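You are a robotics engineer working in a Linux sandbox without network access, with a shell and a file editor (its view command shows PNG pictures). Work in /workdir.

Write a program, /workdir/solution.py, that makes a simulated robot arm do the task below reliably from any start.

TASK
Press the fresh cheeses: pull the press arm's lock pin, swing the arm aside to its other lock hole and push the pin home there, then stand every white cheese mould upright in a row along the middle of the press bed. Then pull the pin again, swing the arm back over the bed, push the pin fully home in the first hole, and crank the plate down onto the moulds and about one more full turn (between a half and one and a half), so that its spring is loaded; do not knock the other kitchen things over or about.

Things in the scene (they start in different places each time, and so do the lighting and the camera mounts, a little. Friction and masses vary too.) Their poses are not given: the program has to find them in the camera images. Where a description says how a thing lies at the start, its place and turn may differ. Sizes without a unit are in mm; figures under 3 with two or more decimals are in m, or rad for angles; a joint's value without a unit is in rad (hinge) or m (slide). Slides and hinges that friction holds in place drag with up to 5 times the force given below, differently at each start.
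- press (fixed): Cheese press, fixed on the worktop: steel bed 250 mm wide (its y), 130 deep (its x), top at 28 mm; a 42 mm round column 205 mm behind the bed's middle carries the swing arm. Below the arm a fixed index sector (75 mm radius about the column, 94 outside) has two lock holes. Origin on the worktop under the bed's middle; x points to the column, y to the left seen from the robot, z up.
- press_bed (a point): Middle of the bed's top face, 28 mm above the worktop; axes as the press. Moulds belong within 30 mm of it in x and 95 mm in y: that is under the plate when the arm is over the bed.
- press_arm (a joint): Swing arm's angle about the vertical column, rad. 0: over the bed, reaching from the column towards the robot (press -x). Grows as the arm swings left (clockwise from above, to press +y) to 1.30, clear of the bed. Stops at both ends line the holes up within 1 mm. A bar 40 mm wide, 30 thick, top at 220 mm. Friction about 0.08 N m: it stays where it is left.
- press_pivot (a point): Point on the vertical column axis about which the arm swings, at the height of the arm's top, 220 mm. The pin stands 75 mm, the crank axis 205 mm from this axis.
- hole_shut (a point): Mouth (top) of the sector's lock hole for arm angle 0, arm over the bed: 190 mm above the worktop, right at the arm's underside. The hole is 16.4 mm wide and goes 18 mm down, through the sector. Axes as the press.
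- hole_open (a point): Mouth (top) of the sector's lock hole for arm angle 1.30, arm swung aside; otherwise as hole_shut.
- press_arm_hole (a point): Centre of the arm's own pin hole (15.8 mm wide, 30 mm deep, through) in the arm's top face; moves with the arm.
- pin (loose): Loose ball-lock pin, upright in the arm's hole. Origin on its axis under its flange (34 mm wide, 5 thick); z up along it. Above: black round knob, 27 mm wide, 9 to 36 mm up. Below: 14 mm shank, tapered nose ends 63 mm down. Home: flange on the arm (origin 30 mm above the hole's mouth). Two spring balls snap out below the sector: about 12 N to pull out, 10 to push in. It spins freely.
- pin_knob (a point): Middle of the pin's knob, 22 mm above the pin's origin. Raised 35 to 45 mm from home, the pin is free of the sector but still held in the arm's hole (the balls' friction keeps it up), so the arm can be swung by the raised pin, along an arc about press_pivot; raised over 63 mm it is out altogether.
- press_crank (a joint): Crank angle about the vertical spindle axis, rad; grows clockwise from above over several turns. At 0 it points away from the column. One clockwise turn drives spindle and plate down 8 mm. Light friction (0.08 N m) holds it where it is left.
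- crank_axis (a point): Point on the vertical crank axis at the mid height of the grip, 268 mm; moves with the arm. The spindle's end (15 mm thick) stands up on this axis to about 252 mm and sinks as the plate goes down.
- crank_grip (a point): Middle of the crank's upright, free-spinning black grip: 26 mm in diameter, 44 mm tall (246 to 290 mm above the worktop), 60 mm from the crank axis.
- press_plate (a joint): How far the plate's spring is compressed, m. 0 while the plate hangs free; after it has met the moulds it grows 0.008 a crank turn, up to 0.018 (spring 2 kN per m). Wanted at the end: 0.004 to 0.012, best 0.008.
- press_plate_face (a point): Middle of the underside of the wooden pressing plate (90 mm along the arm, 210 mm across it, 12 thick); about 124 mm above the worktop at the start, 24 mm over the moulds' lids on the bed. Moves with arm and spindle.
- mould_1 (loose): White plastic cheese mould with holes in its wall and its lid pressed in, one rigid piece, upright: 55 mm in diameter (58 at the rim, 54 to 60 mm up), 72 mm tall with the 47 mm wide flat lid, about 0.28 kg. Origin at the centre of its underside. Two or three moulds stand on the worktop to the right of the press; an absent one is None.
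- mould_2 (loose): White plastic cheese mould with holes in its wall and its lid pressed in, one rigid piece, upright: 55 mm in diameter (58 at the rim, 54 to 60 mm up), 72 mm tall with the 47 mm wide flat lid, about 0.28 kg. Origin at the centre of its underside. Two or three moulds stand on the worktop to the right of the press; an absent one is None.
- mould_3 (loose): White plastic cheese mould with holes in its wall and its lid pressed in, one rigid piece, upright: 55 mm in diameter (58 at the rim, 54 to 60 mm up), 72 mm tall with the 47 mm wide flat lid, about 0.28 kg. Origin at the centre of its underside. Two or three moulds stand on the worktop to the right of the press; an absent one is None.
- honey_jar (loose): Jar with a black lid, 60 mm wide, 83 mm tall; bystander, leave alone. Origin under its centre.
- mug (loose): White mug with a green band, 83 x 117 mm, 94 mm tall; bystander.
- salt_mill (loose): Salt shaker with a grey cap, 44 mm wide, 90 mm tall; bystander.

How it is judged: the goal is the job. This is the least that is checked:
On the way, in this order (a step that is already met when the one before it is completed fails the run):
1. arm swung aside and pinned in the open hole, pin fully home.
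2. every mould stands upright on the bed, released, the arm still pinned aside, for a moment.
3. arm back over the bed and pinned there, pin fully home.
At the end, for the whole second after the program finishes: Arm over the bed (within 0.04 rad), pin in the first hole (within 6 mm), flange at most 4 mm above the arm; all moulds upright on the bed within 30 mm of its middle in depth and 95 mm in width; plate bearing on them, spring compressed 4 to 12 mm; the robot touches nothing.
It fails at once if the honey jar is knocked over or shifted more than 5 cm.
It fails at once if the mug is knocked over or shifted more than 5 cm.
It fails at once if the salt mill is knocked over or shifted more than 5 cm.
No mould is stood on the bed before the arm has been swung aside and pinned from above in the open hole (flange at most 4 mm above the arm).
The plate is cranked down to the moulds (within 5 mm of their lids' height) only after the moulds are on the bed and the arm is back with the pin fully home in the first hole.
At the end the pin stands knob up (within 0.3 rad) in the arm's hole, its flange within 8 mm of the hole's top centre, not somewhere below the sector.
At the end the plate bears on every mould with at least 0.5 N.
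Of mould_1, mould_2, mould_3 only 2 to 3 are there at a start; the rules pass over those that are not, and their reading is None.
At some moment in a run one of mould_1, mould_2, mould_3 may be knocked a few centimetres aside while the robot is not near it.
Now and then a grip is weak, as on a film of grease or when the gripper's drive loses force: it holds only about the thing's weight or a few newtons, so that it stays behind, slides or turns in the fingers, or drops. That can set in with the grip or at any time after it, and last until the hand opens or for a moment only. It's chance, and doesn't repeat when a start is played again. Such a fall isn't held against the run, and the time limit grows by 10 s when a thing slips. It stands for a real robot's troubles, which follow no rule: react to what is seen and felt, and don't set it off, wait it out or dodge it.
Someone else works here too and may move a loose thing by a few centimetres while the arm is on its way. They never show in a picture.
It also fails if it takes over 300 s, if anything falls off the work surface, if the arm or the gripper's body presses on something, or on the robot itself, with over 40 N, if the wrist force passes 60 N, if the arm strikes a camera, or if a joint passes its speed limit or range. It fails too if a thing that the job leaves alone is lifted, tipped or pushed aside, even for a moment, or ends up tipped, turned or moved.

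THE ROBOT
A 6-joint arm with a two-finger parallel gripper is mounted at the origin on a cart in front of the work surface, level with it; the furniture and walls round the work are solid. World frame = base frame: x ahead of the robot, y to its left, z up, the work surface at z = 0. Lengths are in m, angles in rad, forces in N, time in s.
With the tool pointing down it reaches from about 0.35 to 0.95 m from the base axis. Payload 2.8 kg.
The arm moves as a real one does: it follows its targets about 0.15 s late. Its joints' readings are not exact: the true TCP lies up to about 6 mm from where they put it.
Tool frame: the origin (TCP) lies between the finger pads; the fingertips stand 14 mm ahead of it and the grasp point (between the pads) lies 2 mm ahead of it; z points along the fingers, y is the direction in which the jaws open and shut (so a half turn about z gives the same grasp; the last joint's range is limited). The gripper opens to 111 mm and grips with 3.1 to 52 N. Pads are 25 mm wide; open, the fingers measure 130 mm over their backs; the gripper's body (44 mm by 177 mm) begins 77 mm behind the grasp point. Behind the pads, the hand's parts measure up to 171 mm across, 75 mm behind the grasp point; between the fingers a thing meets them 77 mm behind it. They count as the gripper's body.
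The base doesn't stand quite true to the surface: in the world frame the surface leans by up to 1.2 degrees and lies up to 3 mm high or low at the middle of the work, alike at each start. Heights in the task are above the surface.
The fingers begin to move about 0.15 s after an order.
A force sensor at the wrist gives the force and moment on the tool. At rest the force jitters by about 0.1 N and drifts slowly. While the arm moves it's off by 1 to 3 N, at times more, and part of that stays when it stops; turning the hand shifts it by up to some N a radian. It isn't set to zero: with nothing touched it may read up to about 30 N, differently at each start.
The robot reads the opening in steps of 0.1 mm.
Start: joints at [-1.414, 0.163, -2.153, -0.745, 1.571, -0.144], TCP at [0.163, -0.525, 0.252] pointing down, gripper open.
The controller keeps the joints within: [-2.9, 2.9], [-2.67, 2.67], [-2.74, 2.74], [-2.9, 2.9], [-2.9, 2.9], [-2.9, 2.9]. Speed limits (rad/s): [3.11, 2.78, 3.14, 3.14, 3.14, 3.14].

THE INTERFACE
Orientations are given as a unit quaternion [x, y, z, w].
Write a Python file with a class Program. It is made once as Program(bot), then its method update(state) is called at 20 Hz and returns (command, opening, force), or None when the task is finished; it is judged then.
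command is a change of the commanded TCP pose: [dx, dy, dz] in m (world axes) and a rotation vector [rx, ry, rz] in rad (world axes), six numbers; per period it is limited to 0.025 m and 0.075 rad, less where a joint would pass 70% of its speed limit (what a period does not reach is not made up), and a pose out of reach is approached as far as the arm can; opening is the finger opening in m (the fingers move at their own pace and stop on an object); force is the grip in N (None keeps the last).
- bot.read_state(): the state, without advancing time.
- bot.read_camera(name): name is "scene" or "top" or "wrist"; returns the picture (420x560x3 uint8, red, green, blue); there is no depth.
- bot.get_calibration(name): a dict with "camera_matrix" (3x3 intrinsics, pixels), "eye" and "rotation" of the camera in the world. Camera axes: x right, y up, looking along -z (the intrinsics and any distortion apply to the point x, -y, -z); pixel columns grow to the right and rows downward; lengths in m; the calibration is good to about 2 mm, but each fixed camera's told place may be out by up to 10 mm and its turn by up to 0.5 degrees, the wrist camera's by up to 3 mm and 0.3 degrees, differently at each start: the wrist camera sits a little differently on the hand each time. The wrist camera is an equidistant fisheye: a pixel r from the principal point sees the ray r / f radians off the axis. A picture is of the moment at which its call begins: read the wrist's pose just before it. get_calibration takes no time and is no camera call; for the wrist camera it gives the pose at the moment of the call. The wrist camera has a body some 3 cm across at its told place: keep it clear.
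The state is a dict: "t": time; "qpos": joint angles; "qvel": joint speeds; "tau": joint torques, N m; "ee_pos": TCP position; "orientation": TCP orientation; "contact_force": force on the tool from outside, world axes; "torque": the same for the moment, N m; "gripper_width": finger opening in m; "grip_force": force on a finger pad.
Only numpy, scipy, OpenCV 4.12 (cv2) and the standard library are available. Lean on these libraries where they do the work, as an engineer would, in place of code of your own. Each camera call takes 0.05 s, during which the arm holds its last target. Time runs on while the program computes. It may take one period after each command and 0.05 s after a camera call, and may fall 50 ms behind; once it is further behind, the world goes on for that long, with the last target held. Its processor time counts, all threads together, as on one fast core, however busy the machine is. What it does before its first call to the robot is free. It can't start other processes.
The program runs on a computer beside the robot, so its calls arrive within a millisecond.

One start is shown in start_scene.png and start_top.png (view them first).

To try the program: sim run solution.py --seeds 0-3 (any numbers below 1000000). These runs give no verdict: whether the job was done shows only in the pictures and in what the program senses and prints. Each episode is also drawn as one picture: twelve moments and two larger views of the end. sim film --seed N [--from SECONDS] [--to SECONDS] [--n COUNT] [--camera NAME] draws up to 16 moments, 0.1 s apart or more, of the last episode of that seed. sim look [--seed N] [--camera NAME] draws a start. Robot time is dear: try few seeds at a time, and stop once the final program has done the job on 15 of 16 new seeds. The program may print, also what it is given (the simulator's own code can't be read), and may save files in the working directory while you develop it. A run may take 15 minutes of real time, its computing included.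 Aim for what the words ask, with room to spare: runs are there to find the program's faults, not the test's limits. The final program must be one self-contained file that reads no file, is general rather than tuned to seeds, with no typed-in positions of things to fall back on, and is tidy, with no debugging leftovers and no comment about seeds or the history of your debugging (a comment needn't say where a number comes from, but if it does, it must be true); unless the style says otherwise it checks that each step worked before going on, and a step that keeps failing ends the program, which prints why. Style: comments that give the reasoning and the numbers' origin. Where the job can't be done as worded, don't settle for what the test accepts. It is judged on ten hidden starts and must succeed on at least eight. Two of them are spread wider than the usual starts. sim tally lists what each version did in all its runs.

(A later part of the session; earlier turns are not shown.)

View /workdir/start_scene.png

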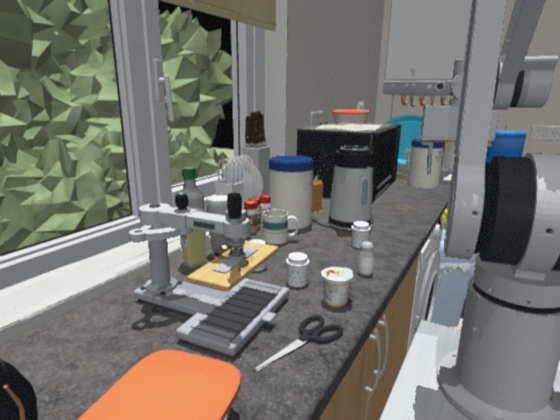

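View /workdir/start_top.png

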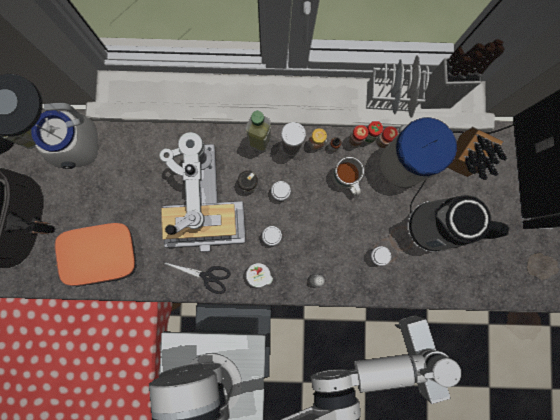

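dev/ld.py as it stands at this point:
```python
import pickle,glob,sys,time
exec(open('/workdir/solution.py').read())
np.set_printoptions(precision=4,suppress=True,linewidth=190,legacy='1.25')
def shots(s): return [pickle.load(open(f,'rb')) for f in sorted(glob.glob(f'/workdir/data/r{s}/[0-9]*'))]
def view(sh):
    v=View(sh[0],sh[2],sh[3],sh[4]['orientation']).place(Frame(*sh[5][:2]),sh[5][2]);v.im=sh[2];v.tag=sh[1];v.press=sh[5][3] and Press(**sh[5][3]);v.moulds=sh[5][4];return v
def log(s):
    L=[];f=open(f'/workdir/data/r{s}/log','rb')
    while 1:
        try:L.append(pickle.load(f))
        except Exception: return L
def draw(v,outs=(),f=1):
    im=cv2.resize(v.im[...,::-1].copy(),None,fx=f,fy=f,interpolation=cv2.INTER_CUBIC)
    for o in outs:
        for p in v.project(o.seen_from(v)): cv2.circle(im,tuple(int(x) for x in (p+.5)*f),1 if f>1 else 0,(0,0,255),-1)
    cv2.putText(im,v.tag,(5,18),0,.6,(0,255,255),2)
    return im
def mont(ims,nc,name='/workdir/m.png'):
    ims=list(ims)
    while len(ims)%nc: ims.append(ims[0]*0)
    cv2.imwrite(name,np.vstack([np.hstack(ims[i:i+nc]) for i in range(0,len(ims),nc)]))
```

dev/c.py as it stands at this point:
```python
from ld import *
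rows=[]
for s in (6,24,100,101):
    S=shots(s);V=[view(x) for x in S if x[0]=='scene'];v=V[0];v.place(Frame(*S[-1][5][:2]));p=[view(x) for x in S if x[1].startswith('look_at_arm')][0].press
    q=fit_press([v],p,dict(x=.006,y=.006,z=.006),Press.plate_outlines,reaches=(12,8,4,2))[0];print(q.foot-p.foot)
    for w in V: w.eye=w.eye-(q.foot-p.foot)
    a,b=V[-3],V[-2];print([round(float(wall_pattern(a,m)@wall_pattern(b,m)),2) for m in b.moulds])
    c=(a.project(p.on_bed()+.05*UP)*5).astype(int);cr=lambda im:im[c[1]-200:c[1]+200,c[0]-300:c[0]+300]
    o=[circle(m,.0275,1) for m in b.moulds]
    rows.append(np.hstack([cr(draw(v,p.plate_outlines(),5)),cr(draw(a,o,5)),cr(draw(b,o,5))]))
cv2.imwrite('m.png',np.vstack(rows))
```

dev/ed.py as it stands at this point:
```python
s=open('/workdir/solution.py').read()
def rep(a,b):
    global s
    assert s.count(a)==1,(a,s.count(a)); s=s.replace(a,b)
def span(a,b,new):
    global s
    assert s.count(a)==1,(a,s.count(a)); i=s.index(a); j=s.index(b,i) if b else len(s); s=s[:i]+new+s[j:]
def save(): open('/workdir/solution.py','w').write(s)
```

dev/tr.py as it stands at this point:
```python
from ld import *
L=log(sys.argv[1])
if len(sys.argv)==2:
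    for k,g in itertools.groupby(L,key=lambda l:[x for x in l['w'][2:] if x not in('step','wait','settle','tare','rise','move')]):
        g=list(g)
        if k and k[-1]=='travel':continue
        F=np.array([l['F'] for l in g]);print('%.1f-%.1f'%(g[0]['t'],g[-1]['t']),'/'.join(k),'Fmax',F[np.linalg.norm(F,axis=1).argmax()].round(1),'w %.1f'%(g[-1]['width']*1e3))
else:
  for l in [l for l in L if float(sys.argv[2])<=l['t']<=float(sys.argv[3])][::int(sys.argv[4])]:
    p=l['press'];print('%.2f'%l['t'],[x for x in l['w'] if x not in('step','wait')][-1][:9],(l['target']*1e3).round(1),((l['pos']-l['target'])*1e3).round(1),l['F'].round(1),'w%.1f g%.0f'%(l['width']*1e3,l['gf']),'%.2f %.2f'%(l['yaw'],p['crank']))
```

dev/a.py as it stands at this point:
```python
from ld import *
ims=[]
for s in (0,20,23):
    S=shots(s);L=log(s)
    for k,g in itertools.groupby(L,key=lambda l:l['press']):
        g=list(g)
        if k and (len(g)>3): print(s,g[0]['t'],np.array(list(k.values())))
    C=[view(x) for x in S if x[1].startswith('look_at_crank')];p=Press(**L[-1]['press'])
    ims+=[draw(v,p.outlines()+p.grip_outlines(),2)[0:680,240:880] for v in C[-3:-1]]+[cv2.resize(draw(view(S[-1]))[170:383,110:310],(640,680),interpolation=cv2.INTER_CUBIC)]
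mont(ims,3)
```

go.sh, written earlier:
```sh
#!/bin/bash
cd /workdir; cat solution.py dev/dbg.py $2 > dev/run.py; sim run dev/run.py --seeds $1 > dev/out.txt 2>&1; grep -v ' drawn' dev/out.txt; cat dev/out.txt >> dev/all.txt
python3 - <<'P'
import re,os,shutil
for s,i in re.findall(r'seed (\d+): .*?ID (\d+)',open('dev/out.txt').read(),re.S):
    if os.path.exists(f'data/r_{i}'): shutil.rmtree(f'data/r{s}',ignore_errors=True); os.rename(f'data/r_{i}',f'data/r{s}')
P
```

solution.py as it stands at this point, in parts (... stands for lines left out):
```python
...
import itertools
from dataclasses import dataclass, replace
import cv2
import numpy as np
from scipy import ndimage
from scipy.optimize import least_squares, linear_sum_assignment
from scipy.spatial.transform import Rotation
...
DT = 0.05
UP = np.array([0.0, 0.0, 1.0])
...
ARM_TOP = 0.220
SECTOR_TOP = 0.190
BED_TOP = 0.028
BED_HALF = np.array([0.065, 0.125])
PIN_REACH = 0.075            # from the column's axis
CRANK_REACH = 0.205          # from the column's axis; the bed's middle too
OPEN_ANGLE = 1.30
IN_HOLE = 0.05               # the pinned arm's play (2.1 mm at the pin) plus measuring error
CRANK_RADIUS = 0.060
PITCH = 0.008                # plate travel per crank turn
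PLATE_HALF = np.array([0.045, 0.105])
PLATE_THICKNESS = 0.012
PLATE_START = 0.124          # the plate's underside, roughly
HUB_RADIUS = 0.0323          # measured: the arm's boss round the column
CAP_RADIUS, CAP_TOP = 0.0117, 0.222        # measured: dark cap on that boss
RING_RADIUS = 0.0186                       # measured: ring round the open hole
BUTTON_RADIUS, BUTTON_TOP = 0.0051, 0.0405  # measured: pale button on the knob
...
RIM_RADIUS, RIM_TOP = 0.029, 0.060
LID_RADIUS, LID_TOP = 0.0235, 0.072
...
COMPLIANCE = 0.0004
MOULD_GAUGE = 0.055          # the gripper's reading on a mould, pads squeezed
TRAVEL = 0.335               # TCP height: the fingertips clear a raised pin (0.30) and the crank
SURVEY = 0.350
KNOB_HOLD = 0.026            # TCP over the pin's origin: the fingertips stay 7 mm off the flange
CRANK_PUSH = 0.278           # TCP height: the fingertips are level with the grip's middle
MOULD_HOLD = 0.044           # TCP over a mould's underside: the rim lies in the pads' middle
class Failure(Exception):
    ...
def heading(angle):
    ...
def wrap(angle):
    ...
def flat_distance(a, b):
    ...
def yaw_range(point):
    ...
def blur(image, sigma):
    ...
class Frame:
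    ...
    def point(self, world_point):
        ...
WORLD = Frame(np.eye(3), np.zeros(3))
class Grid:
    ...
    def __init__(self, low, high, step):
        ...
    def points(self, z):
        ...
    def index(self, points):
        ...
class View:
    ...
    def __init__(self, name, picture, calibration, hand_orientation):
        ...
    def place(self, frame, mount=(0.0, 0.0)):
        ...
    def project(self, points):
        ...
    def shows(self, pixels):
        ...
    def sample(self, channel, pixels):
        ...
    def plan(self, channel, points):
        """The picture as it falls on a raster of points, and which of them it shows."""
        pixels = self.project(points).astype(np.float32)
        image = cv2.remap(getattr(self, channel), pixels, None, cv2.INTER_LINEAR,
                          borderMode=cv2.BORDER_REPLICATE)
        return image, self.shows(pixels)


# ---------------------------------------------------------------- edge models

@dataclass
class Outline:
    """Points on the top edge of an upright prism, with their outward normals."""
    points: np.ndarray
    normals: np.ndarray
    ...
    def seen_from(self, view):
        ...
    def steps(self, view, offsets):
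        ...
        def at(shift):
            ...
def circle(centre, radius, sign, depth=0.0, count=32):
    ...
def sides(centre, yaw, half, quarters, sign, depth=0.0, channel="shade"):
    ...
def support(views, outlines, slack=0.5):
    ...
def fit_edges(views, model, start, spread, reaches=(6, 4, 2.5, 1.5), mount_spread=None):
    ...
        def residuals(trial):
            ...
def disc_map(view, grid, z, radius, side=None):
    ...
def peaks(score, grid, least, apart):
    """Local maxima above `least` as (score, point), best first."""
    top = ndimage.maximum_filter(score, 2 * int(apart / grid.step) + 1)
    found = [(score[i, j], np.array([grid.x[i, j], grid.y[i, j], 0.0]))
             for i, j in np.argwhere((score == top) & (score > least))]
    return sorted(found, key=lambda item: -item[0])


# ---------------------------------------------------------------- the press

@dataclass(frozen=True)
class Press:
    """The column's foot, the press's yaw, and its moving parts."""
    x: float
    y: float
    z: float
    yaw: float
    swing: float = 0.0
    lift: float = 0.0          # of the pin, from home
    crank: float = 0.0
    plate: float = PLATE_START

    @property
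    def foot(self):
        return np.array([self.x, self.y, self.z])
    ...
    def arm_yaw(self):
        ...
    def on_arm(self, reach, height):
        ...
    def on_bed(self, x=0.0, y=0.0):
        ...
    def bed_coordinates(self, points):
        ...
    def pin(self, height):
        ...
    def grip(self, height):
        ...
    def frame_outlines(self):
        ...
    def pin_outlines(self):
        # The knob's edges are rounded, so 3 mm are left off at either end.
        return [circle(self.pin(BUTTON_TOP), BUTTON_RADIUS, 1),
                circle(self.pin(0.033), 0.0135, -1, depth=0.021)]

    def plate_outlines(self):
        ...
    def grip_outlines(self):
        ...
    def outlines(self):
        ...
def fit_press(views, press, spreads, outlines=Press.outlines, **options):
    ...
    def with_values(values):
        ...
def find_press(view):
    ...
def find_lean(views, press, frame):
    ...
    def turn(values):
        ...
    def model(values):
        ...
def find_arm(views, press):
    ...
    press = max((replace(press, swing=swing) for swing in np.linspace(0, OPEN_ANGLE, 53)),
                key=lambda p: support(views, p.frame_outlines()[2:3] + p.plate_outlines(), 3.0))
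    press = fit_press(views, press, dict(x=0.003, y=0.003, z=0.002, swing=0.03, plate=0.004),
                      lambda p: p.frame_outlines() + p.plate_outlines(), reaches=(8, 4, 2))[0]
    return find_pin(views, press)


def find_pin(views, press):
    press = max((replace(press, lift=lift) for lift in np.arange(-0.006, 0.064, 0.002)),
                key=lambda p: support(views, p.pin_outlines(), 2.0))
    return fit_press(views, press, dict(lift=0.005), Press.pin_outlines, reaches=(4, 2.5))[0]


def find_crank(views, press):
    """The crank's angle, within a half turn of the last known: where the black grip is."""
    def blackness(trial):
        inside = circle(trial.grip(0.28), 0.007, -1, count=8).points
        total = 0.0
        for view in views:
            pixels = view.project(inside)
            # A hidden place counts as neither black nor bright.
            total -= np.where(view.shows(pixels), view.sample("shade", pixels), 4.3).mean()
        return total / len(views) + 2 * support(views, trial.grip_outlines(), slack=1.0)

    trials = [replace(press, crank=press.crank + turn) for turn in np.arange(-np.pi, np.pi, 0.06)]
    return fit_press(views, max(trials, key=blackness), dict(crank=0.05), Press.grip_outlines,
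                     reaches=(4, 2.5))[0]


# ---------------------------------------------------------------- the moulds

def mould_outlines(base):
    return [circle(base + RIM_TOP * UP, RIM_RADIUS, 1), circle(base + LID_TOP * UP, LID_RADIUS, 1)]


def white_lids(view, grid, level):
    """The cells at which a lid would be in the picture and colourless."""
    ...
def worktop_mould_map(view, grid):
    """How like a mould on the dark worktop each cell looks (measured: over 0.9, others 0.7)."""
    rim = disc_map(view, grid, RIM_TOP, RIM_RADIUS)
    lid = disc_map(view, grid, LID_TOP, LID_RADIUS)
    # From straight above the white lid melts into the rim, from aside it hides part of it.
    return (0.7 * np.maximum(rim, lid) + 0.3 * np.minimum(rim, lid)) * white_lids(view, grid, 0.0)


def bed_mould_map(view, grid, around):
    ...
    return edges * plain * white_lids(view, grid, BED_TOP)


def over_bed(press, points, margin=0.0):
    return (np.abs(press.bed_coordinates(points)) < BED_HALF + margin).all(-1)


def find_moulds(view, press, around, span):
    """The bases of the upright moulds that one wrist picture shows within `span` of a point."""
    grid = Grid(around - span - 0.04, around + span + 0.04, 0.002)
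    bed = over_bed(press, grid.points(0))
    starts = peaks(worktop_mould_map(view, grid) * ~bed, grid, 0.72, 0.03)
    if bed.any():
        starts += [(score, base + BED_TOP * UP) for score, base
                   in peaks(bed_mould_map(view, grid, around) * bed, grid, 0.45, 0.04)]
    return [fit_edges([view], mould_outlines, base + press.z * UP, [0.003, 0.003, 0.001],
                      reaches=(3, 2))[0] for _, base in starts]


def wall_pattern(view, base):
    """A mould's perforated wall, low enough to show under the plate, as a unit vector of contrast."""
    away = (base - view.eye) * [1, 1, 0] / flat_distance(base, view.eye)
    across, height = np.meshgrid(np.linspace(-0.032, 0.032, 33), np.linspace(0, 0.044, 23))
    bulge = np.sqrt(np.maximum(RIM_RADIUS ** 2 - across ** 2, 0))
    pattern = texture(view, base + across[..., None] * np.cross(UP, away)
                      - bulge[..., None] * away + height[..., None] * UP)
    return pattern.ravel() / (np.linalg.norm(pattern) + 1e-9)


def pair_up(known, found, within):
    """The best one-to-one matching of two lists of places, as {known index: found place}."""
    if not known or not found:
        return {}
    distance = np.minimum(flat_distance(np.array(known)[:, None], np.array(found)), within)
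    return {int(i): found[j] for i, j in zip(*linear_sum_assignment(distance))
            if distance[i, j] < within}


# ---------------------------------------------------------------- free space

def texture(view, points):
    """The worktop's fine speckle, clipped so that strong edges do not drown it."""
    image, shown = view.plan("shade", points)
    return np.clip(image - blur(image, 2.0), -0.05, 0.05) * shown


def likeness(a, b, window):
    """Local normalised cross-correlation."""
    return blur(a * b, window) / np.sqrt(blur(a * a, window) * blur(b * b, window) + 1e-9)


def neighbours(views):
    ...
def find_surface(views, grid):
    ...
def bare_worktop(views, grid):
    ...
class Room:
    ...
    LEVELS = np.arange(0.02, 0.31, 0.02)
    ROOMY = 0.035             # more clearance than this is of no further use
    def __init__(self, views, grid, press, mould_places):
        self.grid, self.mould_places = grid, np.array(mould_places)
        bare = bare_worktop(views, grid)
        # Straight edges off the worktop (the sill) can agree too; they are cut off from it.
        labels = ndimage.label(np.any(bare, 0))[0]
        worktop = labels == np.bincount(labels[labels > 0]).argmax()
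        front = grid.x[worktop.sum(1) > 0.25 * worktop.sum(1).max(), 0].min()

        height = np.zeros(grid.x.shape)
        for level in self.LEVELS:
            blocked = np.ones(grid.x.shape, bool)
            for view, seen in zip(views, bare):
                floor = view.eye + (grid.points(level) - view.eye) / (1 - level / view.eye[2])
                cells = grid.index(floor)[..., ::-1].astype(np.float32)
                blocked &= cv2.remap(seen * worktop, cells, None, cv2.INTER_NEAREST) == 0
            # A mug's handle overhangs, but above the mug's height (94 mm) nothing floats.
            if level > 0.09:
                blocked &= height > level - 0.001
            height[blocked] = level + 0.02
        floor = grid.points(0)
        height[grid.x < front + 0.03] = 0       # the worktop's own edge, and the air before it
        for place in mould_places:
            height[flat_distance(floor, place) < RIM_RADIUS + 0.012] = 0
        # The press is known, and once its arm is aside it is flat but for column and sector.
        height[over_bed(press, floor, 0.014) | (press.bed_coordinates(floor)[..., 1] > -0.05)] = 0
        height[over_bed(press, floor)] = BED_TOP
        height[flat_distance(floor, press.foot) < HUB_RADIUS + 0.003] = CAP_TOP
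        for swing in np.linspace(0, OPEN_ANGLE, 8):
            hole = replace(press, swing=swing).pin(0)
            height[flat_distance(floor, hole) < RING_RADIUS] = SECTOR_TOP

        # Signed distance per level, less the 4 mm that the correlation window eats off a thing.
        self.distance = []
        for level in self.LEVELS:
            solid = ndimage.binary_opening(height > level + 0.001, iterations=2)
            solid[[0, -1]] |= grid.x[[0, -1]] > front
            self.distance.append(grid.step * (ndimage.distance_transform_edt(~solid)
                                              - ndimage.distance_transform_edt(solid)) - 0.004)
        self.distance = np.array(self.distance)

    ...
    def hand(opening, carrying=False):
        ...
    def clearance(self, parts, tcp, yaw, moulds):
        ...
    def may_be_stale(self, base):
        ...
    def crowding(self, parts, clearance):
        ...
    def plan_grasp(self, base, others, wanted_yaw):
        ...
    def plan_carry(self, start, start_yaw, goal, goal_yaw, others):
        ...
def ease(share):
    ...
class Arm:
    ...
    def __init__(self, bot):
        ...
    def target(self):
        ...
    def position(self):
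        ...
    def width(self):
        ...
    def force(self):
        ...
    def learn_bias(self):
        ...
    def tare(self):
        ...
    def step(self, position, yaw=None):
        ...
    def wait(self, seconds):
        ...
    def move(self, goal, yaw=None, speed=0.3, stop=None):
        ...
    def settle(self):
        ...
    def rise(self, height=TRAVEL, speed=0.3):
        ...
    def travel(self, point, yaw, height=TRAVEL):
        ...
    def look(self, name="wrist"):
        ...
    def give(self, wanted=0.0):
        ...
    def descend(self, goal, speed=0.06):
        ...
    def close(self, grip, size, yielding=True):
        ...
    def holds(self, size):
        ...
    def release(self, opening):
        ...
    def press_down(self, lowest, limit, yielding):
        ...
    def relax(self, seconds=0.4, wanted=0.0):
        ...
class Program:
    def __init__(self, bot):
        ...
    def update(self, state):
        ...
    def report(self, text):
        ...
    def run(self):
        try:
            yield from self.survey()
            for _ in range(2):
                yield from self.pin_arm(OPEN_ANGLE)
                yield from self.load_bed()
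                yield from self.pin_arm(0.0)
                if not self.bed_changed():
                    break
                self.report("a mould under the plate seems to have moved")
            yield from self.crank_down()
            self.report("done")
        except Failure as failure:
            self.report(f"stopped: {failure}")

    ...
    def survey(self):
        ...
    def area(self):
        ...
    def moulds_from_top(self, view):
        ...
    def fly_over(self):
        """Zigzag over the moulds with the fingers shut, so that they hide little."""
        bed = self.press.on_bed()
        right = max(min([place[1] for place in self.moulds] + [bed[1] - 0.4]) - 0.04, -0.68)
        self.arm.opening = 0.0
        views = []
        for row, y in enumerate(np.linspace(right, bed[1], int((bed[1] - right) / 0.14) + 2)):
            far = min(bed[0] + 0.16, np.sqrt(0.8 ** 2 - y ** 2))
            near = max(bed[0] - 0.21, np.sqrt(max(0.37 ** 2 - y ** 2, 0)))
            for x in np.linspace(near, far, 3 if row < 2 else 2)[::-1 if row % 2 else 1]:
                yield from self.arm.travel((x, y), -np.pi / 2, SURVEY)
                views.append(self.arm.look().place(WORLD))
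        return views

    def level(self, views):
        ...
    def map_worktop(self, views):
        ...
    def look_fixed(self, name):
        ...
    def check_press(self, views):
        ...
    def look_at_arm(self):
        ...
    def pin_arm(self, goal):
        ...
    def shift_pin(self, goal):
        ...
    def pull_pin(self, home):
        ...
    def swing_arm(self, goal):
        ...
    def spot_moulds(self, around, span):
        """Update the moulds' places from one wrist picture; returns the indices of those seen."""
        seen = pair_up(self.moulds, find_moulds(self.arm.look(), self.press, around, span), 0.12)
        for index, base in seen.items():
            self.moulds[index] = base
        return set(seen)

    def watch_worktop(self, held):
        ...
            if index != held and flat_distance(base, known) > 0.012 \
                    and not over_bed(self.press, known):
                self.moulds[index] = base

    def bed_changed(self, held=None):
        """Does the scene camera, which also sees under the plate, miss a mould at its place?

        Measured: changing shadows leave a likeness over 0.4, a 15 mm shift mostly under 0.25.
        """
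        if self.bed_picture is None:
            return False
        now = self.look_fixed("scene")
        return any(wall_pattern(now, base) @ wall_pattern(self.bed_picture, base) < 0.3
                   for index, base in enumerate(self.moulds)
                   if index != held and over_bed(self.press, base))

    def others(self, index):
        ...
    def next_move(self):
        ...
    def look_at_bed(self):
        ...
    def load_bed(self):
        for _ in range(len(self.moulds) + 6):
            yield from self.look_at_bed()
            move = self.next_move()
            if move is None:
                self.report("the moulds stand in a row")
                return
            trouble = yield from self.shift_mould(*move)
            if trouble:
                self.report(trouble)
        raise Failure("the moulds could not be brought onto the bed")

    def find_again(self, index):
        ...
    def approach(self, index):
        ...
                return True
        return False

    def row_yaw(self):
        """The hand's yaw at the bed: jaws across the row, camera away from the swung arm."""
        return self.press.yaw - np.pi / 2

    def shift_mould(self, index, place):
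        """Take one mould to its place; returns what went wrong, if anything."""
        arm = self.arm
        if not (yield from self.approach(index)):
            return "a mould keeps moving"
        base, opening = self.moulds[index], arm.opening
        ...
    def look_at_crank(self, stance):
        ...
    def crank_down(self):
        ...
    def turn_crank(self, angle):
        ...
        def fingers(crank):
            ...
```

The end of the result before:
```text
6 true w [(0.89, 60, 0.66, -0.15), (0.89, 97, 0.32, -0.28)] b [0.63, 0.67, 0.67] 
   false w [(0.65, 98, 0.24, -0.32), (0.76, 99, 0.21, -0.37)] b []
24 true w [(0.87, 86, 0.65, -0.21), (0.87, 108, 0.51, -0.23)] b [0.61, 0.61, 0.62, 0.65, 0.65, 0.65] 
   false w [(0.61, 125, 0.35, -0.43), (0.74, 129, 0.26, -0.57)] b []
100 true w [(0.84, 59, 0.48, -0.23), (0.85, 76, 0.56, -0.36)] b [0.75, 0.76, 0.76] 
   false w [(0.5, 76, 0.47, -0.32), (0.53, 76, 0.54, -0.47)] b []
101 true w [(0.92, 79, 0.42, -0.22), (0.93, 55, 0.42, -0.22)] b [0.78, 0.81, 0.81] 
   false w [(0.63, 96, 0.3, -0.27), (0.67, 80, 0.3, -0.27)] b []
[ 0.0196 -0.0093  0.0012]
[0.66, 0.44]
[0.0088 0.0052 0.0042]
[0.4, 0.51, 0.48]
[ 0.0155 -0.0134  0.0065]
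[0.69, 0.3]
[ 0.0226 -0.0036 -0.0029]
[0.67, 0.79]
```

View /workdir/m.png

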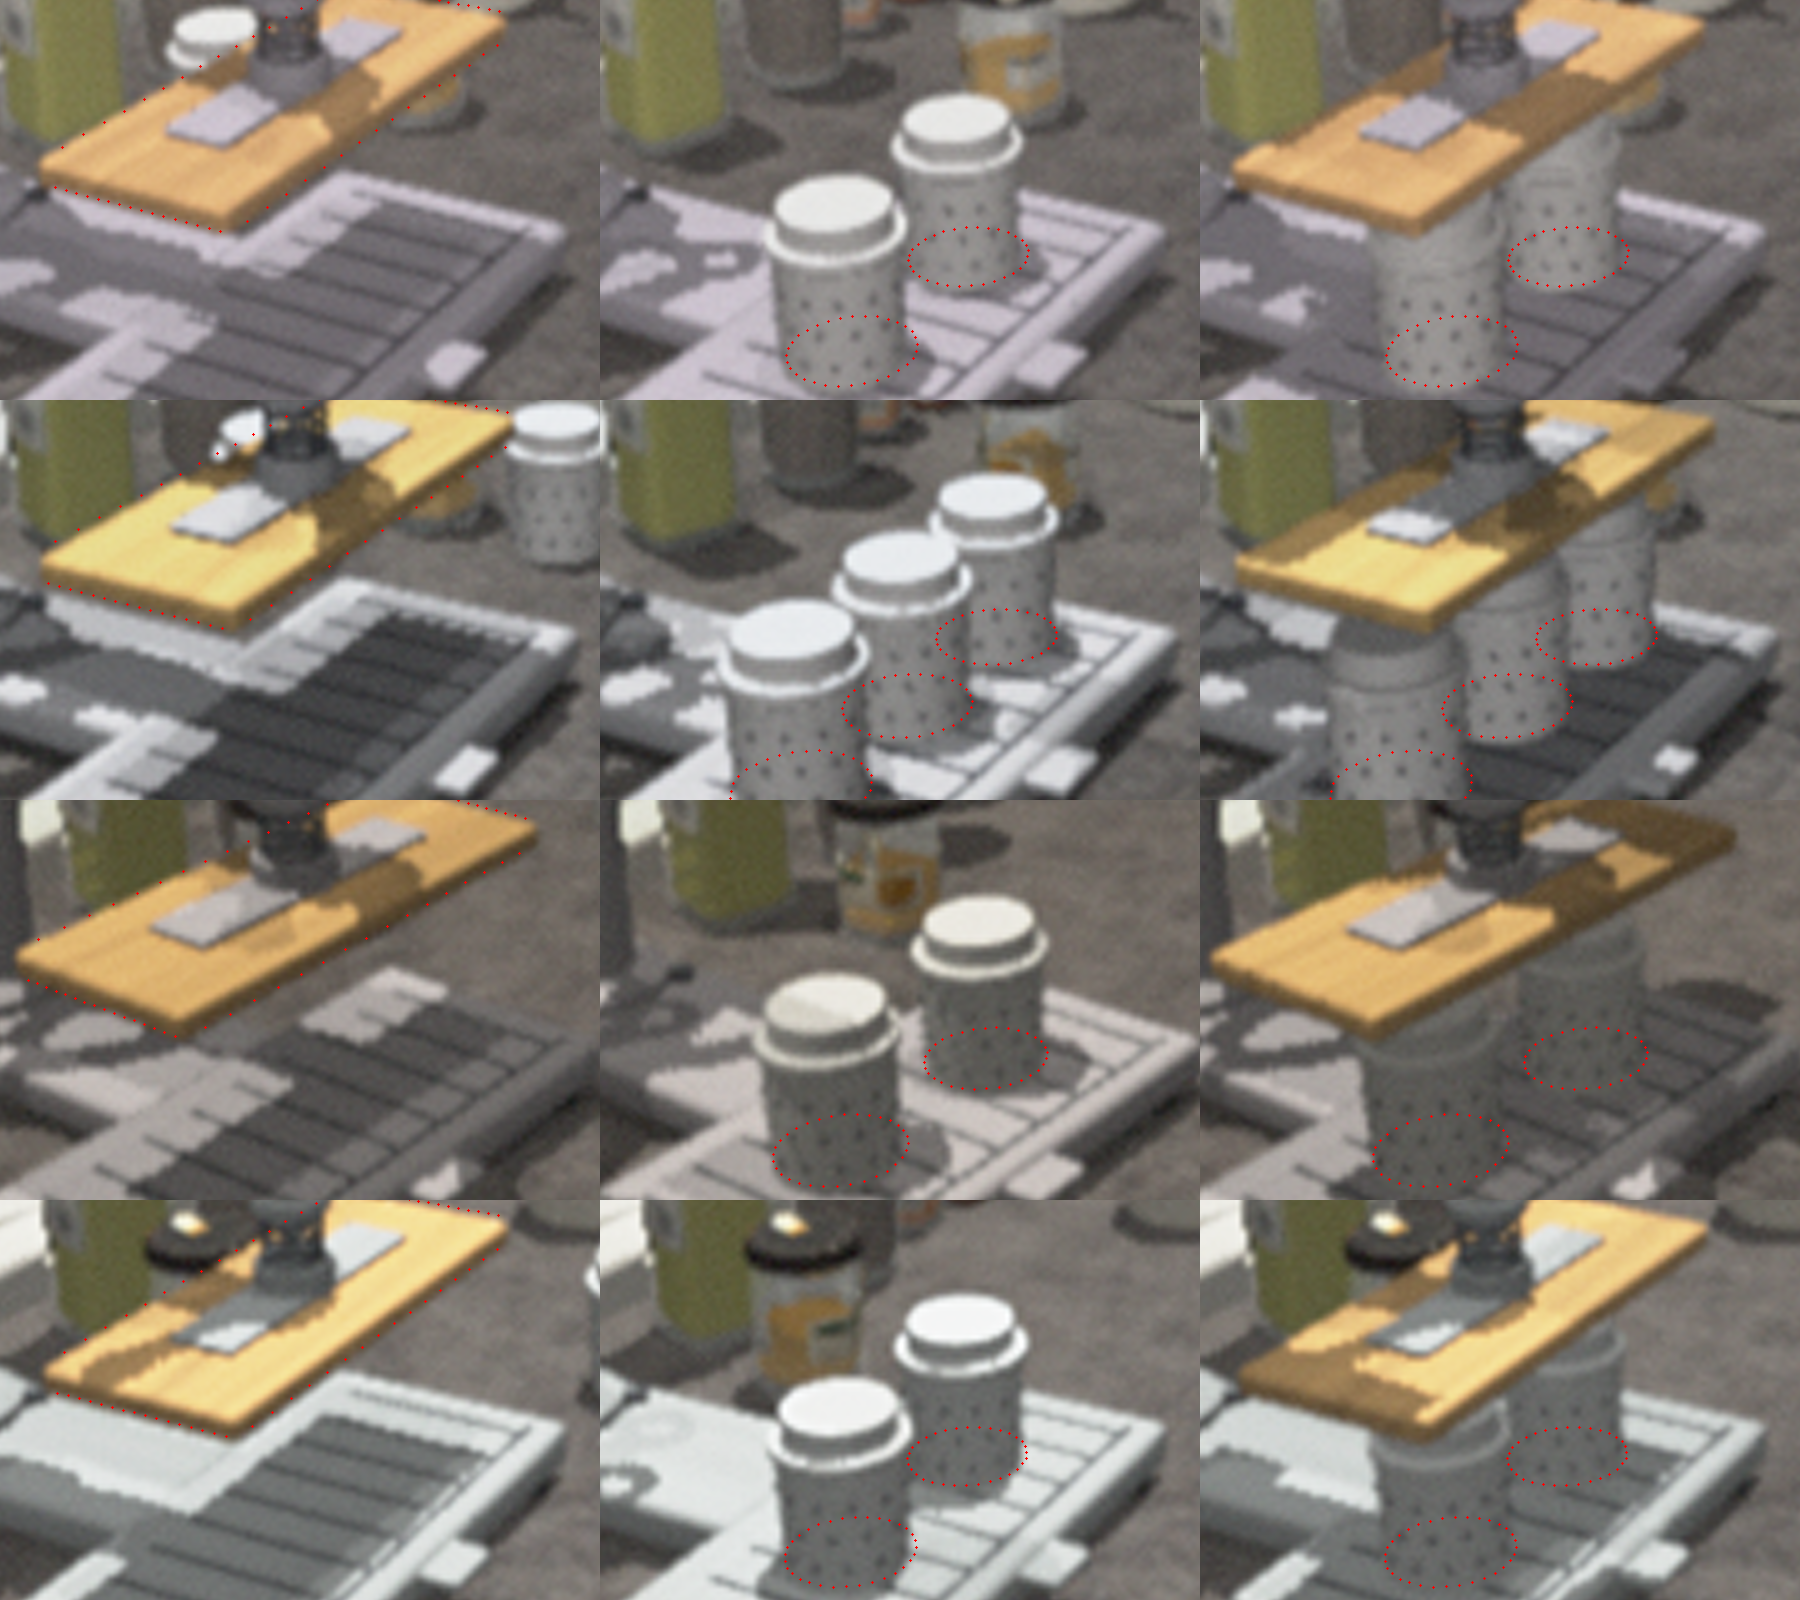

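```bash
cd /workdir; cat > dev/c.py <<'E'
from ld import *
def wp(view, base,W,z0,z1,sg):
    away = (base - view.eye) * [1, 1, 0] / flat_distance(base, view.eye)
    across, height = np.meshgrid(np.arange(-W, W+1e-6, .002), np.arange(z0, z1, .002))
    bulge = np.sqrt(np.maximum(RIM_RADIUS ** 2 - across ** 2, 0))
    im=view.plan('shade',base + across[..., None] * np.cross(UP, away)- bulge[..., None] * away + height[..., None] * UP)[0]
    p=np.clip(im-blur(im,sg),-.05,.05);return p.ravel()/np.linalg.norm(p)
D=[]
for s in (6,24,100,101):
    S=shots(s);V=[view(x) for x in S if x[0]=='scene'];v=V[0];v.place(Frame(*S[-1][5][:2]));p=[view(x) for x in S if x[1].startswith('look_at_arm')][0].press
    q=fit_press([v],p,dict(x=.006,y=.006,z=.006),Press.plate_outlines,reaches=(12,8,4,2))[0]
    for w in V: w.eye=w.eye-(q.foot-p.foot)
    D.append((V[-3],V[-2]))
for a_ in [(.018,.006,.046,2),(.016,.008,.046,2),(.016,.008,.046,1.3),(.02,.006,.046,1.3)]:
    same=[wp(a,m,*a_)@wp(b,m,*a_) for a,b in D for m in b.moulds]
    sh=[wp(a,m,*a_)@wp(b,m+r*heading(t),*a_) for a,b in D for m in b.moulds for r in (.02,.03,.04) for t in np.arange(0,6.2,.3)]
    print(a_,np.round(same,2),np.percentile(sh,[50,90,97,100]))
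E
python3 dev/c.py
```

```text
(0.018, 0.006, 0.046, 2) [0.99 0.99 0.59 0.97 0.63 0.84 0.75 0.96 0.95] [-0.023   0.1923  0.3604  0.5928]
(0.016, 0.008, 0.046, 2) [0.99 0.99 0.65 0.97 0.61 0.86 0.73 0.96 0.95] [-0.0239  0.2184  0.4045  0.6284]
(0.016, 0.008, 0.046, 1.3) [0.98 0.99 0.61 0.97 0.6  0.86 0.78 0.95 0.94] [-0.0245  0.1911  0.3449  0.5866]
(0.02, 0.006, 0.046, 1.3) [0.93 0.94 0.63 0.98 0.58 0.78 0.71 0.91 0.9 ] [-0.0111  0.1658  0.2759  0.5266]
```

```bash
cd /workdir; cat > dev/e3.py <<'E'
from ed import *
span('def wall_pattern','def pair_up','''def wall_pattern(view, base):
    """The holes in a mould's wall as a unit vector of contrast.

    The patch is low enough to show under the plate, and keeps off the mould's
    outline, whose contrast flips when a shadow falls on the bed.
    """
    away = (base - view.eye) * [1, 1, 0] / flat_distance(base, view.eye)
    across, height = np.meshgrid(np.linspace(-0.02, 0.02, 21), np.linspace(0.006, 0.044, 20))
    bulge = np.sqrt(RIM_RADIUS ** 2 - across ** 2)
    pattern = texture(view, base + across[..., None] * np.cross(UP, away)
                      - bulge[..., None] * away + height[..., None] * UP, grain=1.3)
    return pattern.ravel() / (np.linalg.norm(pattern) + 1e-9)


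''')
rep('''def texture(view, points):
    """The worktop's fine speckle, clipped so that strong edges do not drown it."""
    image, shown = view.plan("shade", points)
    return np.clip(image - blur(image, 2.0), -0.05, 0.05) * shown


''','')
rep('''# ---------------------------------------------------------------- edge models''','''def texture(view, points, grain=2.0):
    """Detail finer than `grain` cells, clipped so that strong edges do not drown it."""
    image, shown = view.plan("shade", points)
    return np.clip(image - blur(image, grain), -0.05, 0.05) * shown


# ---------------------------------------------------------------- edge models''')
rep("likeness over 0.4, a 15 mm shift mostly under 0.25.","likeness over 0.55, a shift mostly under 0.3.")
rep("wall_pattern(self.bed_picture, base) < 0.3","wall_pattern(self.bed_picture, base) < 0.4")
rep('''def find_moulds(view, press, around, span):
    """The bases of the upright moulds that one wrist picture shows within `span` of a point."""''','''def find_moulds(view, press, around, span, front):
    """The bases of the upright moulds that one wrist picture shows within `span` of a point.

    Nothing before the worktop's `front` edge counts: the floor's white tiles look alike.
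    """''')
rep("peaks(worktop_mould_map(view, grid) * ~bed, grid, 0.72, 0.03)","peaks(worktop_mould_map(view, grid) * ~bed * (grid.x > front), grid, 0.75, 0.03)")
rep("(measured: over 0.9, others 0.7)","(measured: over 0.83, others 0.7)")
rep("        front = grid.x[worktop.sum(1) > 0.25 * worktop.sum(1).max(), 0].min()","""        # The edge itself agrees between pictures, so the count of bare cells rises before it.
        self.front = grid.x[worktop.sum(1) > 0.25 * worktop.sum(1).max(), 0].min() + 0.03""")
rep("height[grid.x < front + 0.03] = 0       # the worktop's own edge, and the air before it","height[grid.x < self.front] = 0         # before the worktop there is only air")
rep("            solid[[0, -1]] |= grid.x[[0, -1]] > front\n","")
rep("        seen = pair_up(self.moulds, find_moulds(self.arm.look(), self.press, around, span), 0.12)\n","        found = find_moulds(self.arm.look(), self.press, around, span, self.room.front - 0.01)\n        seen = pair_up(self.moulds, found, 0.12)\n")
rep('''                self.report("a mould under the plate seems to have moved")
''','''                self.report("a mould under the plate seems to have moved")
            else:
                raise Failure("the moulds do not stay in their row")
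''')
rep("        self.arm.opening = 0.0\n        views = []","        yield from self.arm.rise(SURVEY)\n        self.arm.opening = 0.0\n        views = []")
save()
E
python3 dev/e3.py; python3 - <<'E'
exec(open('/workdir/dev/ld.py').read())
for s in (6,24,100,101):
    D=np.load(f'/workdir/data/r{s}/room.npy');print(s,0.2+.0025*np.argmax(D[0][:,5]<-.004))
E
cat > dev/inj.py <<'E'

_D=Program
class Program(_D):
    def __init__(s,bot):
        super().__init__(bot); s.done=set(); s.until=-1; s.mode='AB'[s.name in MODE_B]
        print('mode',s.mode)
    def once(s,k):
        if k in s.done: return False
        s.done.add(k); s.report('INJECT '+k); return True
    def shift_mould(s,i,place):
        if s.mode=='A' and s.once('misplace'): place=place+.032*heading(s.press.yaw-1.2)
        return (yield from super().shift_mould(i,place))
    def bed_changed(s,held=None):
        r=super().bed_changed(held)
        return r or (s.mode=='A' and held is None and s.once('reopen'))
    def update(s,st):
        r=super().update(st)
        if r is None or s.mode=='A': return r
        w=_where(s.job);a=s.arm;t=st['t']
        if 'pull_pin' in w and a.position[2]>.263 and s.once('pull'): s.until=t+.6
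        if 'swing_arm' in w and t>90 and a.yaw-s.press.yaw>-.6 and s.once('swing'): s.until=t+.6
        if w[2:4]==['shift_mould','move'] and a.holds(.055) and a.opening==0 and a.position[2]>.09:
            y=s.press.bed_coordinates(a.position)[1]
            if -.21<y<-.19 and s.once('drop worktop'): s.until=t+.6
            if -.07<y<-.04 and s.once('drop bed'): s.until=t+.6
        if t<s.until: return r[0],(.036 if 'pin_arm' in w else .066),r[2]
        return r
MODE_B=['88407']
E
time dev/go.sh 100,101 dev/inj.py
```

```text
6 0.2575
24 0.2575
100 0.255
101 0.26
seed 100: ran (119.16 s, 3.91 s of it while the program computed)
  peaks (forces smoothed over 0.04 s; joint_speed as a share of its limit): {'wrist_N': 25.16, 'joint_speed': 0.4}; upsets: ['mould_2 knocked at 8.7 s']
  printed:
    ID 88407
    mode B
      26.2 s  found the press and 2 moulds
      36.8 s  INJECT pull
      39.2 s  the pin slipped in the fingers
      64.0 s  arm pinned at 1.305 rad, pin 0.0 mm from home
     100.4 s  the moulds stand in a row
     113.1 s  INJECT swing
     114.8 s  the arm did not reach its stop
     117.6 s  stopped: the press or its pin does not look as expected
seed 101: ran (213.59 s, 4.24 s of it while the program computed)
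  peaks (forces smoothed over 0.04 s; joint_speed as a share of its limit): {'wrist_N': 24.79, 'joint_speed': 0.41}; upsets: ['mould_1 knocked at 32.5 s']
  printed:
    ID 97900
    mode A
      26.1 s  found the press and 2 moulds
      53.3 s  arm pinned at 1.306 rad, pin 0.0 mm from home
      53.3 s  INJECT misplace
     102.9 s  the moulds stand in a row
     128.0 s  arm pinned at 0.011 rad, pin 0.0 mm from home
     128.0 s  INJECT reopen
     128.0 s  a mould under the plate seems to have moved
     152.5 s  arm pinned at 1.305 rad, pin 0.0 mm from home
     154.3 s  the moulds stand in a row
     179.4 s  arm pinned at 0.012 rad, pin 0.0 mm from home
     183.1 s  plate at 121.4 mm, spring compressed 0.0 mm
     212.0 s  plate at 99.9 mm, spring compressed 7.6 mm
     212.0 s  done
2 run

real	10m11.452s
user	0m0.147s
sys	0m0.081s
```

```bash
cd /workdir; cp -r data/r100 data/r100s; cat > dev/c.py <<'E'
from ld import *
S=shots('100s');V=[view(x) for x in S if x[1].startswith('look_at_arm')][-2:];p0=V[0].press;print(p0)
p=find_arm(V,p0);print(p,[support(V,[o],1.5) for o in p.outlines()])
mont([draw(v,p.outlines(),2)[:700,200:920] for v in V],2)
E
python3 dev/c.py; python3 dev/tr.py 100s 112.8 115.5 3
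```

View /workdir/m.png

```text
Press(x=0.7111449669026696, y=0.01346810831353308, z=0.0018404686857105212, yaw=-0.14182236361877706, swing=0.5511144619917192, lift=0.04262757175628292, crank=0.0, plate=0.12254014492992303)
Press(x=0.7109403181592252, y=0.013050747255023457, z=0.0019104557572476443, yaw=-0.14182236361877706, swing=0.6072972921948264, lift=0.040770005906394784, crank=0.0, plate=0.12155263084160535) [0.8110656, 1.0, 0.93165934, 0.8185897, 0.2637029, 0.5075051, 0.6227653]
112.83 swing_arm [659.6  66.3 287.7] [2.2 1.6 0.6] [ 2.1  2.8 -0.3] w25.6 g40 -0.79 0.00
112.98 swing_arm [658.   64.7 287.7] [2.1 1.6 0.6] [ 2.4  2.9 -0.1] w25.6 g40 -0.76 0.00
113.13 swing_arm [656.5  63.1 287.7] [2.  1.7 0.6] [ 2.5  2.8 -0.9] w25.6 g40 -0.73 0.00
113.28 swing_arm [655.   61.4 287.7] [2.  1.7 0.6] [ 2.4  3.1 -0.8] w25.6 g40 -0.70 0.00
113.43 relax [654.4  60.7 287.7] [ 0.5 -0.2  0.1] [ 0.  -0.2 -0.1] w34.9 g0 -0.69 0.00
113.58 relax [654.3  60.6 287.6] [ 0.2 -1.1  0.7] [-0.2 -0.3  0. ] w36.0 g0 -0.69 0.00
113.73 relax [654.2  60.5 287.6] [ 0.1 -1.   0.6] [-0.2 -0.1  0. ] w36.0 g0 -0.69 0.00
113.88 relax [654.2  60.4 287.6] [ 0.1 -0.6  0.4] [-0.2 -0.  -0.2] w36.0 g0 -0.69 0.00
114.03 relax [654.2  60.4 287.6] [ 0.1 -0.1  0.4] [ 1.4  1.  -1. ] w26.1 g39 -0.69 0.00
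114.18 relax [654.2  60.5 287.6] [-0.  -0.2  0.4] [ 1.2  1.3 -0.4] w26.1 g39 -0.69 0.00
114.33 relax [654.3  60.5 287.6] [-0.1 -0.2  0.4] [ 1.4  1.1 -0.4] w26.1 g39 -0.69 0.00
114.48 release [654.3  60.5 287.6] [-0.1 -0.2  0.4] [ 1.1  1.1 -0.4] w26.1 g39 -0.69 0.00
114.63 release [654.3  60.5 287.6] [-0.1 -0.3  0.4] [-0.2  0.1 -0.1] w33.7 g0 -0.69 0.00
114.78 release [654.3  60.5 287.6] [-0.1 -0.3  0.4] [-0.2 -0.2  0. ] w51.2 g0 -0.69 0.00
114.93 move [654.3  60.5 296.2] [-0.1 -0.3 -8. ] [-0.1 -0.1 -0.3] w54.8 g0 -0.69 0.00
115.08 move [654.3  60.5 314.5] [ -1.3  -0.2 -22.6] [-0.2 -0.6 -0.9] w54.9 g0 -0.69 0.00
115.23 move [654.3  60.5 330.9] [ -0.6  -0.2 -22.2] [0.3 0.2 0.2] w54.9 g0 -0.69 0.00
115.38 move [653.5  61.2 335. ] [ 0.8 -0.9 -7.8] [-1.  -0.3  0.6] w54.9 g0 -0.69 0.00
```

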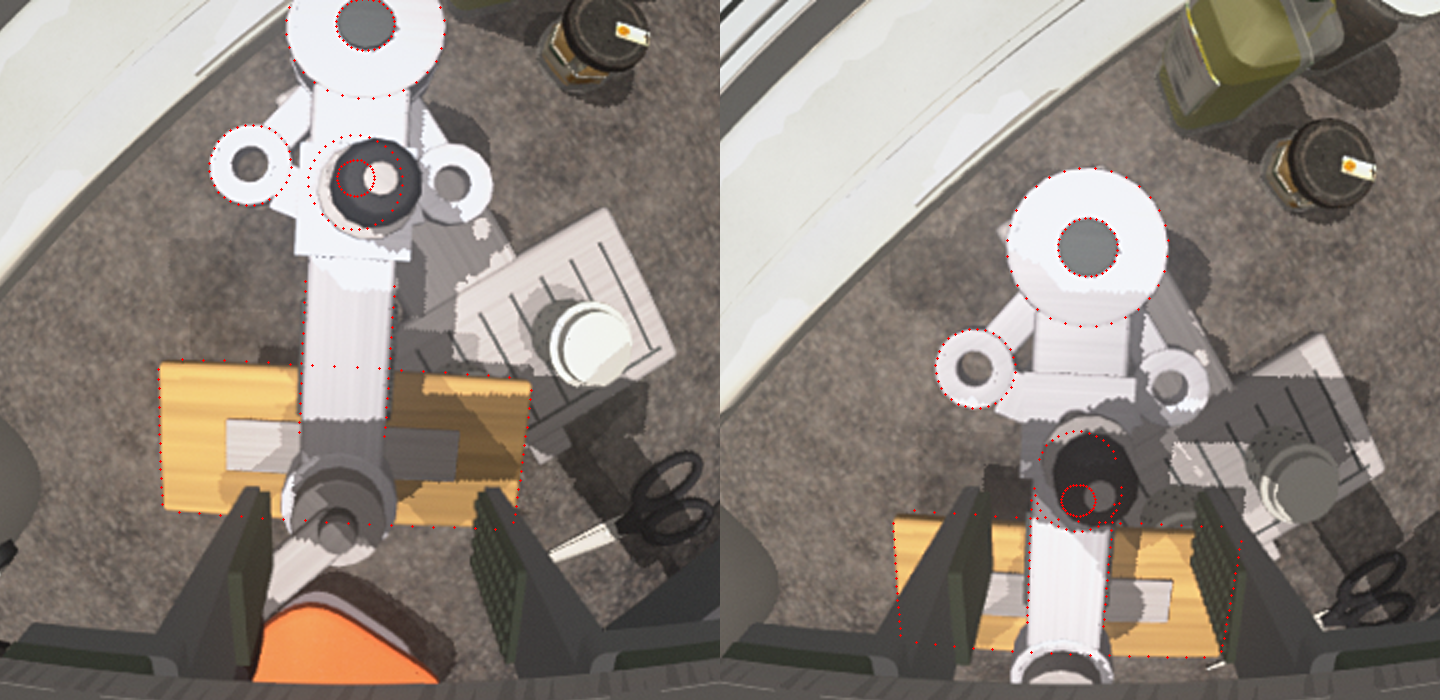

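```bash
cd /workdir; cat > dev/e4.py <<'E'
from ed import *
rep('''    plate: float = PLATE_START

''','''    plate: float = PLATE_START
    knob_along: float = 0.0    # a raised pin leans: its knob's offset towards the column
    knob_across: float = 0.0   # and to the arm's left

''')
rep('''        # The knob's edges are rounded, so 3 mm are left off at either end.
        return [circle(self.pin(BUTTON_TOP), BUTTON_RADIUS, 1),
                circle(self.pin(0.033), 0.0135, -1, depth=0.021)]''','''        lean = (self.knob_along * heading(self.arm_yaw)
                + self.knob_across * heading(self.arm_yaw + np.pi / 2))
        # The knob's edges are rounded, so 3 mm are left off at either end; it is at about
        # 0.8 of the button's height over the hole, and leans by that much.
        return [circle(self.pin(BUTTON_TOP) + lean, BUTTON_RADIUS, 1),
                circle(self.pin(0.033) + 0.8 * lean, 0.0135, -1, depth=0.021)]''')
span('def find_pin(','def find_crank','''def find_pin(views, press):
    """The pin's lift and lean, from the pale button on its knob.

    One picture cannot tell lift from a lean along the arm; that is then left as it was.
    """
    axis = press.pin(0)
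    grid = Grid(axis - 0.02, axis + 0.02, 0.0007)
    along, across = np.moveaxis((grid.points(0) - axis)
                                @ heading(press.arm_yaw + np.array([0, np.pi / 2])).T, -1, 0)
    free = dict(lift=0.005, knob_across=0.003)
    allowed = np.hypot(along, across) < 0.012
    if len(views) > 1:
        free.update(knob_along=0.003)
    else:
        allowed &= np.abs(along - press.knob_along) < 0.0007
    lifts = np.arange(-0.008, 0.064, 0.002)
    score = np.array([sum(disc_map(view, grid, press.z + ARM_TOP + lift + BUTTON_TOP, BUTTON_RADIUS)
                          for view in views) * allowed for lift in lifts])
    k, i, j = np.unravel_index(score.argmax(), score.shape)
    press = replace(press, lift=lifts[k], knob_across=across[i, j],
                    knob_along=along[i, j] if len(views) > 1 else press.knob_along)
    return fit_press(views, press, free, Press.pin_outlines, reaches=(3, 2))[0]


''')
rep("self.room.front - 0.01","self.room.front")
save()
E
python3 dev/e4.py; cat > dev/c.py <<'E'
from ld import *
for s in ('100s',101,6,24,23):
    V=[view(x) for x in shots(s) if x[0]=='wrist' and x[1].startswith(('look_at_arm','pull'))];i=0;o=[];p=None
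    while i<len(V):
        if V[i].tag.startswith('look'): p=find_arm(V[i:i+2],V[i].press);G=V[i:i+2];q=p;i+=2
        else: q=find_pin([V[i]],p);G=[V[i]];i+=1
        print(s,G[0].tag,'swing %.3f lift %.1f lean %.1f %.1f sup %.2f'%(q.swing,q.lift*1e3,q.knob_along*1e3,q.knob_across*1e3,support(G,q.pin_outlines(),1.5)))
E
python3 dev/c.py
```

```text
100s look_at_arm 30.1 swing 0.001 lift -2.4 lean -0.5 0.1 sup 1.00
100s pull_pin 35.9 swing 0.001 lift -1.7 lean -0.5 -0.2 sup 1.00
100s pull_pin 38.1 swing 0.001 lift -7.6 lean -0.5 -6.1 sup 0.55
100s look_at_arm 40.9 swing 0.000 lift -2.0 lean -0.4 -0.9 sup 1.00
100s pull_pin 46.0 swing 0.000 lift -1.3 lean -0.4 -0.2 sup 1.00
100s pull_pin 48.2 swing 0.000 lift 37.5 lean -0.4 0.9 sup 1.00
100s look_at_arm 62.9 swing 1.305 lift -1.0 lean 0.6 -0.8 sup 1.00
100s look_at_arm 102.3 swing 1.306 lift -0.6 lean 0.6 -0.8 sup 1.00
100s pull_pin 107.3 swing 1.306 lift 0.2 lean 0.6 0.1 sup 0.98
100s pull_pin 109.5 swing 1.306 lift 42.3 lean 0.6 1.4 sup 0.93
100s look_at_arm 116.4 swing 0.607 lift 37.4 lean 0.5 -7.0 sup 1.00
101 look_at_arm 29.8 swing 0.000 lift -2.2 lean -0.2 -0.2 sup 1.00
101 pull_pin 35.2 swing 0.000 lift -1.9 lean -0.2 -0.8 sup 1.00
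101 pull_pin 37.4 swing 0.000 lift 36.7 lean -0.2 0.3 sup 1.00
101 look_at_arm 52.2 swing 1.306 lift 0.0 lean 0.8 -0.4 sup 1.00
101 look_at_arm 104.7 swing 1.306 lift -0.1 lean 0.8 -0.5 sup 1.00
101 pull_pin 109.7 swing 1.306 lift 0.1 lean 0.8 -0.3 sup 1.00
101 pull_pin 111.9 swing 1.306 lift 41.9 lean 0.8 0.4 sup 1.00
101 look_at_arm 126.8 swing 0.011 lift -1.9 lean -0.6 0.0 sup 1.00
101 look_at_arm 129.4 swing 0.010 lift -1.9 lean -0.6 0.1 sup 1.00
101 pull_pin 134.4 swing 0.010 lift -1.7 lean -0.6 -0.5 sup 1.00
101 pull_pin 136.6 swing 0.010 lift 36.1 lean -0.6 -0.2 sup 1.00
101 look_at_arm 151.4 swing 1.305 lift 0.1 lean 1.1 -0.4 sup 1.00
101 look_at_arm 156.2 swing 1.306 lift -0.3 lean 1.1 -0.5 sup 1.00
101 pull_pin 161.1 swing 1.306 lift -0.1 lean 1.1 -0.3 sup 1.00
101 pull_pin 163.3 swing 1.306 lift 41.8 lean 1.1 0.4 sup 1.00
101 look_at_arm 178.2 swing 0.012 lift -1.9 lean -0.7 -0.0 sup 1.00
6 look_at_arm 31.4 swing 0.001 lift -1.5 lean 0.0 -0.4 sup 1.00
6 pull_pin 36.8 swing 0.001 lift -1.3 lean 0.0 -1.3 sup 1.00
6 pull_pin 39.0 swing 0.001 lift 37.1 lean 0.0 -0.3 sup 1.00
6 look_at_arm 53.8 swing 1.305 lift 0.0 lean 0.8 -0.2 sup 1.00
6 look_at_arm 113.7 swing 1.305 lift -0.1 lean 0.8 -0.2 sup 1.00
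6 pull_pin 118.7 swing 1.305 lift 0.3 lean 0.8 -0.7 sup 0.99
6 pull_pin 120.9 swing 1.305 lift 41.6 lean 0.8 0.5 sup 0.98
6 look_at_arm 135.7 swing 0.014 lift -1.3 lean -0.3 -0.2 sup 1.00
24 look_at_arm 32.3 swing -0.002 lift -1.4 lean 0.4 -0.0 sup 1.00
24 pull_pin 37.7 swing -0.002 lift -0.7 lean 0.4 0.3 sup 1.00
24 pull_pin 39.9 swing -0.002 lift 37.4 lean 0.4 -0.6 sup 1.00
24 look_at_arm 54.6 swing 1.302 lift -0.3 lean 0.8 -0.1 sup 1.00
24 look_at_arm 145.2 swing 1.301 lift -0.8 lean 0.7 0.0 sup 1.00
24 pull_pin 150.3 swing 1.301 lift -0.3 lean 0.7 0.5 sup 1.00
24 pull_pin 152.5 swing 1.301 lift 41.5 lean 0.7 1.0 sup 1.00
24 look_at_arm 167.3 swing 0.009 lift -1.1 lean 0.4 -0.1 sup 1.00
23 look_at_arm 29.7 swing 0.001 lift -1.8 lean 0.1 -0.1 sup 1.00
23 pull_pin 35.2 swing 0.001 lift -1.8 lean 0.1 -0.9 sup 1.00
23 pull_pin 37.4 swing 0.001 lift 38.4 lean 0.1 0.2 sup 1.00
23 look_at_arm 51.4 swing 1.302 lift -0.5 lean 0.1 -0.2 sup 1.00
23 look_at_arm 113.8 swing 1.303 lift 0.1 lean 0.1 -0.4 sup 1.00
23 pull_pin 118.9 swing 1.303 lift 0.3 lean 0.1 -0.2 sup 1.00
23 pull_pin 120.8 swing 1.303 lift 42.0 lean 0.1 1.1 sup 0.99
23 look_at_arm 134.8 swing 0.012 lift -1.7 lean -0.3 0.2 sup 1.00
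```

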